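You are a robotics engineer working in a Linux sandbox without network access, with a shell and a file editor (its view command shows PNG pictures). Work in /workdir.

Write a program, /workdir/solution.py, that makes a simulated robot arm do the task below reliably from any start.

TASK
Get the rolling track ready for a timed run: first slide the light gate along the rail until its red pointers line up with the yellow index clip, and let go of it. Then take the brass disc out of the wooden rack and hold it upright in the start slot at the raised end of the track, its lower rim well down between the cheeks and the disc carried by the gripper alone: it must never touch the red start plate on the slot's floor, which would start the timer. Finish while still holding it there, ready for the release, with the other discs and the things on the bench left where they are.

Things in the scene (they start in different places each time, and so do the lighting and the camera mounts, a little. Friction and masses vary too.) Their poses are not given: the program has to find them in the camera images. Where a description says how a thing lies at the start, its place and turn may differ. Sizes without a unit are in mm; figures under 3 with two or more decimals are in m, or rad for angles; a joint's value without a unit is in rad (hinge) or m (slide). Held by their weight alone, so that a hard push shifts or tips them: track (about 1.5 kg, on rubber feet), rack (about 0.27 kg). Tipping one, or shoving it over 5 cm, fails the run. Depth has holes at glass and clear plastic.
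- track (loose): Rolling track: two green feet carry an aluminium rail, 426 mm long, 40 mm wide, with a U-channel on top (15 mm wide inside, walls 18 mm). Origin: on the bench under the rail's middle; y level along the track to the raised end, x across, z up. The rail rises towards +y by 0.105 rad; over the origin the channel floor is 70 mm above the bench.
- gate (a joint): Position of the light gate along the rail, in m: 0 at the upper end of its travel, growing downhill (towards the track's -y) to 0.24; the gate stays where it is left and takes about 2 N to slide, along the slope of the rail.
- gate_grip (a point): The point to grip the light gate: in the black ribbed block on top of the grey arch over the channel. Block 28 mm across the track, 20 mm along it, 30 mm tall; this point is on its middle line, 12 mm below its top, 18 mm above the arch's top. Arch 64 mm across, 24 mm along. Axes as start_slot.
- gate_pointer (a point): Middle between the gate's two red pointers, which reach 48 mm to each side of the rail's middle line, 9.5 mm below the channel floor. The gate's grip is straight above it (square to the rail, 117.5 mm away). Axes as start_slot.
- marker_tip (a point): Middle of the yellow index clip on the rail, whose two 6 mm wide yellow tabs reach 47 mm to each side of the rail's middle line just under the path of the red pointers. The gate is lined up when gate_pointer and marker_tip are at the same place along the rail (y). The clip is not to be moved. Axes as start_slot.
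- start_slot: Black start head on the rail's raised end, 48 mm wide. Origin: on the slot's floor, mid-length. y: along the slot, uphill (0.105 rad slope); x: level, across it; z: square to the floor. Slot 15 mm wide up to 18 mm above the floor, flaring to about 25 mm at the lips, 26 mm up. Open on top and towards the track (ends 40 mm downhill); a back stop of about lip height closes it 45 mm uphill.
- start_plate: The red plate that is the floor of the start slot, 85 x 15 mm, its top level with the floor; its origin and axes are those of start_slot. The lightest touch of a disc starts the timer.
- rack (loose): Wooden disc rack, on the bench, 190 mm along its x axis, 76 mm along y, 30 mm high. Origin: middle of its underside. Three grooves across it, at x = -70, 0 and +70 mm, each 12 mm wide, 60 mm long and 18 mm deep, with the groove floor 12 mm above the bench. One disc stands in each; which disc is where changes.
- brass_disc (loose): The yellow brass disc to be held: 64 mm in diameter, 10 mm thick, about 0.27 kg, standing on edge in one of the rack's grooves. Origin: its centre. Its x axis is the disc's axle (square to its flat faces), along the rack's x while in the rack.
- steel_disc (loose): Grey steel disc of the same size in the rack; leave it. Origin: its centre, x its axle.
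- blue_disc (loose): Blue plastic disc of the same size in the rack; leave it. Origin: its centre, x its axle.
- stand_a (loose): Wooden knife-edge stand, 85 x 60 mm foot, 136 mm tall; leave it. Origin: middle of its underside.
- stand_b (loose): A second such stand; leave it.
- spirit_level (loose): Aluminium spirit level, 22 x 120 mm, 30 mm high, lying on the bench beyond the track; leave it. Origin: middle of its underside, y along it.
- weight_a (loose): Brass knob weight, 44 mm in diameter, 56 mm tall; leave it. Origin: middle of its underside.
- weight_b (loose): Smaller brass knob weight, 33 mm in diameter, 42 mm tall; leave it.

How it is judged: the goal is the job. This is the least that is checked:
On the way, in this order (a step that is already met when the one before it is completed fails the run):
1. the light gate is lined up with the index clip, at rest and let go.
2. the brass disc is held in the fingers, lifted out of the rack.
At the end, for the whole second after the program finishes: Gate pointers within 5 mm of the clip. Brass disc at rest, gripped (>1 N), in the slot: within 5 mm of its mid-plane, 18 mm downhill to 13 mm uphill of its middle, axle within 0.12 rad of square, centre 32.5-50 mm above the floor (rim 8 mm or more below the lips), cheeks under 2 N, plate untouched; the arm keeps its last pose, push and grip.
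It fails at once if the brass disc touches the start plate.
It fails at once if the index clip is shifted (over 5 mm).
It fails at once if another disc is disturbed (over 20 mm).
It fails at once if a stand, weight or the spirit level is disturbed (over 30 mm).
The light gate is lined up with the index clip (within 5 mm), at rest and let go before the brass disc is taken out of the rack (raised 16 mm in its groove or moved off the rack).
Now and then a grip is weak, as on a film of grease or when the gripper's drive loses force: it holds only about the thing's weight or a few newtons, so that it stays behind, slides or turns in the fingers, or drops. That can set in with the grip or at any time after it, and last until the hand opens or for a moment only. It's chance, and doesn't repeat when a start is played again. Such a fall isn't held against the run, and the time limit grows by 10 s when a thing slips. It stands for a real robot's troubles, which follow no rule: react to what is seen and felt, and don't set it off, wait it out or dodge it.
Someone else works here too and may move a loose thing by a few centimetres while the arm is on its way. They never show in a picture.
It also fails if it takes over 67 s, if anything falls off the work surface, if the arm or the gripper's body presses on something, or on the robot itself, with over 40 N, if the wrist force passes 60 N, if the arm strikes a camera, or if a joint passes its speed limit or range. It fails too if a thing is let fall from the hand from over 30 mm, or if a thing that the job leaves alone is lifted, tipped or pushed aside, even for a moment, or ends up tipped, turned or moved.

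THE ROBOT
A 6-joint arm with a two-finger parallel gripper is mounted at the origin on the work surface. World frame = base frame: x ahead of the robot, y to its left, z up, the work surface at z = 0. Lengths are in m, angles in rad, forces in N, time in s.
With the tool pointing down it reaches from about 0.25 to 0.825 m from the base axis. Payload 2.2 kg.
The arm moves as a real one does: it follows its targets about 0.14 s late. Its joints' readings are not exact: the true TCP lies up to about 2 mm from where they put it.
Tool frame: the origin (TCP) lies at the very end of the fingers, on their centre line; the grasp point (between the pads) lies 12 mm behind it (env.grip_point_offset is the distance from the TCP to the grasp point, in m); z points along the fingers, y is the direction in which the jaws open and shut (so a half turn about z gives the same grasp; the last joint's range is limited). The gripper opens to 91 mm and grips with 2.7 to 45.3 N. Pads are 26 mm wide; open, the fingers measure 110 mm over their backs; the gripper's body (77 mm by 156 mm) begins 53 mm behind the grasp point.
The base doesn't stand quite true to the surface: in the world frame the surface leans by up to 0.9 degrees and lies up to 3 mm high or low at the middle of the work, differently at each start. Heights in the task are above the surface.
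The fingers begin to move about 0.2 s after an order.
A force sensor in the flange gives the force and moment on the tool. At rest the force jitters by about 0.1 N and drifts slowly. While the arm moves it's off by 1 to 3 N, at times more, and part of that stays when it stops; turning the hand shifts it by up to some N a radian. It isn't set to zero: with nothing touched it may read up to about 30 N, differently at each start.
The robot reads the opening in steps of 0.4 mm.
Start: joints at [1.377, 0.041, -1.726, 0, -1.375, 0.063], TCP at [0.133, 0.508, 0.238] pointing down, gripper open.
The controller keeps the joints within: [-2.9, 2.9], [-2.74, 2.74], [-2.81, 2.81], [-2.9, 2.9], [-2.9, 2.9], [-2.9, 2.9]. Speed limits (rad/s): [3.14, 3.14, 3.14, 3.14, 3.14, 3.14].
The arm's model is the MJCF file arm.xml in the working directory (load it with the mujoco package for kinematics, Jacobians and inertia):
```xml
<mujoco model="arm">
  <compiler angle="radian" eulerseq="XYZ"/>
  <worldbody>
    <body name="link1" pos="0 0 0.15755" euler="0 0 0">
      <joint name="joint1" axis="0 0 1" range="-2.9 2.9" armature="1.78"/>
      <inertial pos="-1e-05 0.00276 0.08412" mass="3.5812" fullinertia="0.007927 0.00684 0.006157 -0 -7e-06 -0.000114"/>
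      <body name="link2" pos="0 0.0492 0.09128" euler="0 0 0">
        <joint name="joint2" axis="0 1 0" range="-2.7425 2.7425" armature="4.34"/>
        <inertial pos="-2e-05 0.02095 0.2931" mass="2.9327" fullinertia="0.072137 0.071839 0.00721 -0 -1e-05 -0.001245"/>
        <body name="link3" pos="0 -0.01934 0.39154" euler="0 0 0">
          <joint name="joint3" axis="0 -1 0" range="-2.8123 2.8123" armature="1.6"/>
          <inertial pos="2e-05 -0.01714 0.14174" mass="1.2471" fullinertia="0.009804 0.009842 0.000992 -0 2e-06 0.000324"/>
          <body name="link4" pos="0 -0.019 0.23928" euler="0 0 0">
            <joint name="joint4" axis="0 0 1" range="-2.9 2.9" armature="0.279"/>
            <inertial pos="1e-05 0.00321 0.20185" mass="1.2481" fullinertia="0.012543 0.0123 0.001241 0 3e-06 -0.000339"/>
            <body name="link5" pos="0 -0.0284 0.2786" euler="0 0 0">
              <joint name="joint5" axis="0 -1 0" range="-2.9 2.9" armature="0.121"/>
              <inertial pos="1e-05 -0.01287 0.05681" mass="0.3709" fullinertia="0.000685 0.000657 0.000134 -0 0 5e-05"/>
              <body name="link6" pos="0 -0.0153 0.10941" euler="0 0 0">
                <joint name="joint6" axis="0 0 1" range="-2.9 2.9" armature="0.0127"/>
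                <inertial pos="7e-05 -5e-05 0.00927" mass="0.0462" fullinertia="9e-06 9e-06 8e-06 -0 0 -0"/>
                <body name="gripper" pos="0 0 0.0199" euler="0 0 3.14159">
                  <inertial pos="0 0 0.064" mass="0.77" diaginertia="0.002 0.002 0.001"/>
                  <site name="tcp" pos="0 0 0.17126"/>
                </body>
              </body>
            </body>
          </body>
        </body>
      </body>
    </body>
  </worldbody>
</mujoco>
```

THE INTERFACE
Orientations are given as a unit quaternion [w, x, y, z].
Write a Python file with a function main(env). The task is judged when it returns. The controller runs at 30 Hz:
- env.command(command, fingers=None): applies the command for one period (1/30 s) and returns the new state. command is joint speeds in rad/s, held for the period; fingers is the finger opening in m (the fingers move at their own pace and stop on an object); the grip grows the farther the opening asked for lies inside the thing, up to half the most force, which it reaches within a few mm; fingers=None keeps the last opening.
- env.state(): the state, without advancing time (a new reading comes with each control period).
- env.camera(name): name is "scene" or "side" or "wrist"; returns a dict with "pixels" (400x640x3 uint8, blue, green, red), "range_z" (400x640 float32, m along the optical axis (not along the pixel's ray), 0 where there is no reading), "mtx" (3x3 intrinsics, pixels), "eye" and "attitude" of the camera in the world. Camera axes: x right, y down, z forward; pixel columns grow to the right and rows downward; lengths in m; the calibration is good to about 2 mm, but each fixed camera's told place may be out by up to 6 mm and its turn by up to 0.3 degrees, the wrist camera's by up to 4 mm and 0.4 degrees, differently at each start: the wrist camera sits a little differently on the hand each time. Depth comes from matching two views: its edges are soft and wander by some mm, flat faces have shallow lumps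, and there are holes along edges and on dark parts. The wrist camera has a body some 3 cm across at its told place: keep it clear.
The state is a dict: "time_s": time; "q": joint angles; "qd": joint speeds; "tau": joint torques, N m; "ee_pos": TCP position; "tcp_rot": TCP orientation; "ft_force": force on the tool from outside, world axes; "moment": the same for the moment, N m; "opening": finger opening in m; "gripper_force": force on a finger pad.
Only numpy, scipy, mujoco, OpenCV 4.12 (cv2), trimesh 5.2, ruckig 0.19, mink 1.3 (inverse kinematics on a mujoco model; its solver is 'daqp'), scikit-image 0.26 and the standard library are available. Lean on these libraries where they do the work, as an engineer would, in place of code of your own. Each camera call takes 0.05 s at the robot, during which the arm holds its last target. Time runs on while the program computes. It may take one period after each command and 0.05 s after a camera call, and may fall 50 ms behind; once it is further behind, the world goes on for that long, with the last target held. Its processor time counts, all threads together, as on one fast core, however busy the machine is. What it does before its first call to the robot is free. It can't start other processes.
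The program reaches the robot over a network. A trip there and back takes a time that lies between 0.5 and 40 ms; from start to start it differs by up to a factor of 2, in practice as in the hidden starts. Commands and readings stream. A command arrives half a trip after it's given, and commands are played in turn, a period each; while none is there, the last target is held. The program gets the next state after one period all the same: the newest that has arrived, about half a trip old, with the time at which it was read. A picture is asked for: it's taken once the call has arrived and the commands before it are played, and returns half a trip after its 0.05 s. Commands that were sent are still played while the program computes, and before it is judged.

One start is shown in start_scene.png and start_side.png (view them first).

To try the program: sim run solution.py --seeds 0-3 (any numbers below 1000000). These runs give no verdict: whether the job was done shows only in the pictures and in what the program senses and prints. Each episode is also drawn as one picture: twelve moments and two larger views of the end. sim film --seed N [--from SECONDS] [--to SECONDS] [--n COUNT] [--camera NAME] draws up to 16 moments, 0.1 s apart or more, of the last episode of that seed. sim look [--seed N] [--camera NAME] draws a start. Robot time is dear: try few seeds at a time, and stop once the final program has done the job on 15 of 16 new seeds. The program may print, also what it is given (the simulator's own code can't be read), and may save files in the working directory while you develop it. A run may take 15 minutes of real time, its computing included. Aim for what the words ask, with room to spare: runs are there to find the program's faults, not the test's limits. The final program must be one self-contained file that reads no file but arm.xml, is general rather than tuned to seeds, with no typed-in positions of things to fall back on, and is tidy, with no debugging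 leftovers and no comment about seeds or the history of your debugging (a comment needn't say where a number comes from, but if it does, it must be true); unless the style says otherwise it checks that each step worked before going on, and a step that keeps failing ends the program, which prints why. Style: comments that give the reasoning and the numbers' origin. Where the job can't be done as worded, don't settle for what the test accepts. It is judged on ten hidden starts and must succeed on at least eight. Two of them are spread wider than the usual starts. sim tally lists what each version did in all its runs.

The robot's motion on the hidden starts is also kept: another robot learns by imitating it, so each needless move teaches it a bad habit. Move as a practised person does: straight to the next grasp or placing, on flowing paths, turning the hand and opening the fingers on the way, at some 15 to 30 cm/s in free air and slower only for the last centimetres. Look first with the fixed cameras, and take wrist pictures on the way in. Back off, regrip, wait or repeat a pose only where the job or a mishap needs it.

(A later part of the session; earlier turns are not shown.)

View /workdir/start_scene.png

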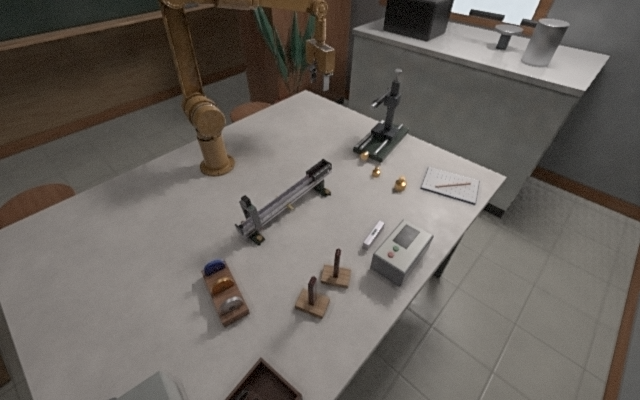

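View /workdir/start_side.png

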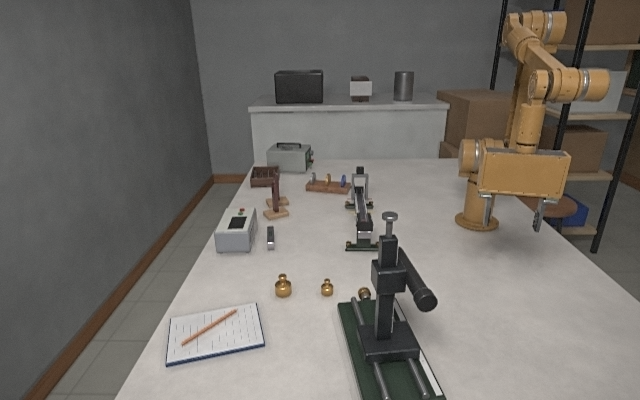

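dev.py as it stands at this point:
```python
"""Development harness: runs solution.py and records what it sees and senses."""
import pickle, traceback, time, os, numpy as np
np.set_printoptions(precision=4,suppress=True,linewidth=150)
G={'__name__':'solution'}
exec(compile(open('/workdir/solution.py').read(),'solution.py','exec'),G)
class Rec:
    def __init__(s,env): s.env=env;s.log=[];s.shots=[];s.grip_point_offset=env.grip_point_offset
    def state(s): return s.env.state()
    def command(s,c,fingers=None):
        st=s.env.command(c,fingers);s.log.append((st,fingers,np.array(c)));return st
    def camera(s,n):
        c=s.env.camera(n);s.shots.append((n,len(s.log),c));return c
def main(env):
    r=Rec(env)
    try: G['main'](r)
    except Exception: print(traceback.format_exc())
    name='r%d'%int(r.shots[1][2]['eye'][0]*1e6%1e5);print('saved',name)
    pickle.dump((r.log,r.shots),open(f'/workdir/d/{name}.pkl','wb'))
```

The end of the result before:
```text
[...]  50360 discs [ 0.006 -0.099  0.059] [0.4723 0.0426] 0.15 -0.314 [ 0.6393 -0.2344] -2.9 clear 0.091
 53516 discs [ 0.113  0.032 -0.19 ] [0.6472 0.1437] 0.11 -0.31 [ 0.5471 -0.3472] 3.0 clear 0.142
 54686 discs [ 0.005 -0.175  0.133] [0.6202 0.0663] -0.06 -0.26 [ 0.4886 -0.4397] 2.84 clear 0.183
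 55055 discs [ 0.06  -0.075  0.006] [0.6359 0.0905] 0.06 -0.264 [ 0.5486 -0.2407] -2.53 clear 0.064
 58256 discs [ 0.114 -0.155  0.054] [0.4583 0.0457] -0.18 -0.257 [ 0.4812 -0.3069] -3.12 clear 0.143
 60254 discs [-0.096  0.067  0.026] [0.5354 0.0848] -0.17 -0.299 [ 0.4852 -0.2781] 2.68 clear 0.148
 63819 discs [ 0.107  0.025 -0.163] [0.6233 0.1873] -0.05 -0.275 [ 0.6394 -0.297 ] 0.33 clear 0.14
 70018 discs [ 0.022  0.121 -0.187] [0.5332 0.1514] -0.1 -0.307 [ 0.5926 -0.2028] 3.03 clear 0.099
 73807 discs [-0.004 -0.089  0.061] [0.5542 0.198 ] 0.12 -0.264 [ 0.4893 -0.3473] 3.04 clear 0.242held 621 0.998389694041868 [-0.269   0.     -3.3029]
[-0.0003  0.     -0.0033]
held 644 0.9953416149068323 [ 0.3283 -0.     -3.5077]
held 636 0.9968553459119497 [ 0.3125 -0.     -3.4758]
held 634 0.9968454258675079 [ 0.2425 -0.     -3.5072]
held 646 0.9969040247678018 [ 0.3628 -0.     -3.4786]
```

```bash
cd /workdir; sim run dev.py --seeds 17,21,22,26 2>&1 | cut -c1-260
```

```text
seed 17: ran (16.22 s, 0.07 s of it while the program computed)
  peaks (forces smoothed over 0.04 s; joint_speed as a share of its limit): {'wrist_N': 7.36, 'joint_speed': 0.26}
  printed:
    
    look scene 0.0 | slot [0.6779 0.2045 0.0898] -0.0618 | gate/clip -0.2908 None | discs [ 0.05  -0.161  0.109] | disc [ 0.5784 -0.2716  0.0387] 0.1242 | 
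    look side 0.0 | 
    look wrist 3.33 | slot [0.6749 0.2044 0.0957] -0.0532 | mark 0.0563 | block -0.2878 | mark 0.1454 | gate/clip -0.2888 -0.1555 | 
    look wrist 3.71 | slot [0.6749 0.2041 0.0958] -0.0522 | mark 0.0507 | block -0.2895 | mark 0.1493 | gate/clip -0.2885 -0.1563 | 
    look wrist 6.49 | refine track_distance 1500 0.792 | slot [0.6748 0.2048 0.0954] -0.0759 | mark 0.0707 | block -0.157 | gate/clip -0.1549 -0.1563 | 
    look wrist 7.22 | slot [0.6743 0.2047 0.0952] -0.0534 | mark 0.0753 | block -0.1575 | gate/clip -0.1557 -0.1563 | 
    look wrist 8.6 | discs [ 0.038 -0.109  0.079] | disc [ 0.5754 -0.2715  0.0447] 0.1259 | 
    look wrist 9.15 | discs [ 0.025 -0.102  0.083] | disc [ 0.5762 -0.2715  0.0451] 0.1235 | 
    look wrist 11.1 | held 622 1.0 [-0.8253  0.     -4.8059] | 
    look wrist 13.39 | held 621 0.9952 [-0.9388  0.     -4.8318] | slot [0.6734 0.2065 0.095 ] -0.0538 | 
    look wrist 13.74 | held 627 0.9984 [-1.0218  0.     -4.7974] | slot [0.6735 0.2062 0.0947] -0.0564 | 
    look wrist 14.86 | held 629 0.9952 [-0.8403  0.     -4.7782] | slot [0.6742 0.2065 0.0945] -0.0575 | error [ 0.0506 -0.1528  1.4197] | Done: the gate is at the clip and the brass disc is held in the start slot.
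    saved r47586
seed 21: ran (15.51 s, 0.07 s of it while the program computed)
  peaks (forces smoothed over 0.04 s; joint_speed as a share of its limit): {'wrist_N': 12.07, 'joint_speed': 0.24}
  printed:
    
    look scene 0.0 | slot [0.507  0.2953 0.0933] -0.1658 | gate/clip -0.2964 None | discs [ 0.101  0.021 -0.146] | disc [ 0.6271 -0.1654  0.0493] -2.951 | 
    look side 0.0 | 
    look wrist 2.59 | slot [0.5025 0.2997 0.0909] -0.1585 | mark 0.0415 | block -0.2945 | mark 0.1298 | gate/clip -0.2957 -0.1549 | 
    look wrist 3.02 | slot [0.5026 0.2995 0.091 ] -0.1593 | mark 0.037 | block -0.2966 | mark 0.1111 | gate/clip -0.2955 -0.1557 | 
    look wrist 5.9 | slot [0.5028 0.2989 0.0905] -0.1595 | mark 0.062 | block -0.1568 | gate/clip -0.1552 -0.1557 | 
    look wrist 6.62 | slot [0.5028 0.299  0.0903] -0.1597 | mark 0.0625 | block -0.1573 | gate/clip -0.1551 -0.1557 | 
    look wrist 8.03 | discs [ 0.075 -0.008 -0.127] | disc [ 0.6261 -0.1621  0.0478] -2.938 | 
    look wrist 8.62 | discs [ 0.077 -0.006 -0.132] | disc [ 0.626  -0.1623  0.0479] -2.9402 | 
    look wrist 10.53 | held 625 0.9968 [ 0.2602 -0.     -5.0809] | 
    look wrist 12.72 | held 629 0.9968 [ 0.2788 -0.     -5.1334] | slot [0.5024 0.2996 0.0905] -0.1597 | 
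    look wrist 13.07 | held 635 0.9969 [ 0.3505 -0.     -5.0486] | slot [0.5025 0.2999 0.09  ] -0.1616 | 
    look wrist 14.16 | held 643 1.0 [ 0.445  -0.     -5.0852] | slot [0.5031 0.2997 0.09  ] -0.1616 | error [0.0438 0.378  1.0174] | Done: the gate is at the clip and the brass disc is held in the start slot.
    saved r50242
seed 22: ran (15.91 s, 0.06 s of it while the program computed)
  peaks (forces smoothed over 0.04 s; joint_speed as a share of its limit): {'wrist_N': 14.45, 'joint_speed': 0.26}
  printed:
    
    look scene 0.0 | slot [0.6265 0.2459 0.0831] 0.063 | gate/clip -0.2681 None | discs [ 0.061 -0.076  0.008] | disc [ 0.6051 -0.1986  0.0399] -2.5312 | 
    look side 0.0 | 
    look wrist 3.08 | slot [0.6306 0.2448 0.086 ] 0.0685 | mark 0.0345 | block -0.2613 | mark 0.1368 | gate/clip -0.2627 -0.1174 | 
    look wrist 3.47 | slot [0.6304 0.2443 0.086 ] 0.0696 | mark 0.038 | block -0.2636 | mark 0.139 | gate/clip -0.2625 -0.1183 | 
    look wrist 6.32 | slot [0.631  0.2439 0.0851] 0.0687 | mark 0.0448 | block -0.1205 | gate/clip -0.1188 -0.1183 | 
    look wrist 7.04 | slot [0.6313 0.2438 0.0851] 0.0684 | mark 0.0419 | block -0.1207 | gate/clip -0.1187 -0.1183 | 
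    look wrist 8.39 | discs [ 0.077 -0.13   0.029] | disc [ 0.6129 -0.2014  0.0425] -2.5187 | 
    look wrist 8.94 | discs [ 0.081 -0.126  0.013] | disc [ 0.6127 -0.2013  0.0429] -2.5197 | 
    look wrist 10.89 | held 639 0.9984 [-0.6207  0.     -4.9226] | 
    look wrist 13.08 | held 638 1.0 [-0.602   0.     -4.9075] | slot [0.6304 0.2451 0.0845] 0.0689 | 
    look wrist 13.47 | held 636 0.9984 [-0.6153  0.     -4.8916] | slot [0.6309 0.2444 0.0842] 0.0669 | 
    look wrist 14.55 | held 647 0.9985 [-0.6085  0.     -4.9748] | slot [0.6312 0.2443 0.0843] 0.0684 | error [0.2398 0.6103 0.9829] | Done: the gate is at the clip and the brass disc is held in the start slot.
    saved r55055
seed 26: ran (16.73 s, 0.07 s of it while the program computed)
  peaks (forces smoothed over 0.04 s; joint_speed as a share of its limit): {'wrist_N': 9.93, 'joint_speed': 0.23}
  printed:
    
    look scene 0.0 | slot [0.552  0.3533 0.0817] 0.0825 | gate/clip -0.3183 None | discs [ 0.034 -0.144  0.113] | disc [ 0.6607 -0.2747  0.0411] -0.0699 | 
    look side 0.0 | 
    look wrist 2.75 | slot [0.5501 0.3521 0.0881] 0.0842 | mark 0.0292 | block -0.3125 | mark 0.1329 | gate/clip -0.3171 -0.1859 | 
    look wrist 3.14 | slot [0.5505 0.3522 0.0889] 0.0835 | mark 0.0456 | block -0.3149 | mark 0.1632 | gate/clip -0.3148 -0.1854 | 
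    look wrist 5.96 | slot [0.5489 0.3523 0.0876] 0.08 | mark 0.0813 | block -0.1864 | gate/clip -0.1852 -0.1854 | 
    look wrist 6.67 | slot [0.5497 0.3525 0.0875] 0.0814 | mark 0.0619 | block -0.1866 | gate/clip -0.1847 -0.1854 | 
    look wrist 8.46 | discs [ 0.015 -0.112  0.081] | disc [ 0.6617 -0.2793  0.0445] -0.0546 | 
    look wrist 9.01 | discs [ 0.009 -0.104  0.086] | disc [ 0.6621 -0.2796  0.0451] -0.0576 | 
    look wrist 10.93 | held 633 1.0 [ 0.0333 -0.     -4.9233] | 
    look wrist 13.88 | held 636 0.9984 [ 0.099  -0.     -4.9229] | slot [0.5493 0.3535 0.0864] 0.0812 | 
    look wrist 14.27 | held 639 0.9984 [ 0.028  -0.     -4.9656] | slot [0.5494 0.3533 0.0856] 0.0788 | 
    look wrist 15.38 | held 638 1.0 [ 0.057  -0.     -4.9386] | slot [0.5494 0.3529 0.0856] 0.0818 | error [0.423  1.1419 0.9317] | Done: the gate is at the clip and the brass disc is held in the start slot.
    saved r50108
seed 17 drawn, picture: /workdir/pics/film_41_17.png
seed 21 drawn, picture: /workdir/pics/film_41_21.png
seed 22 drawn, picture: /workdir/pics/film_41_22.png
seed 26 drawn, picture: /workdir/pics/film_41_26.png
4 run
```

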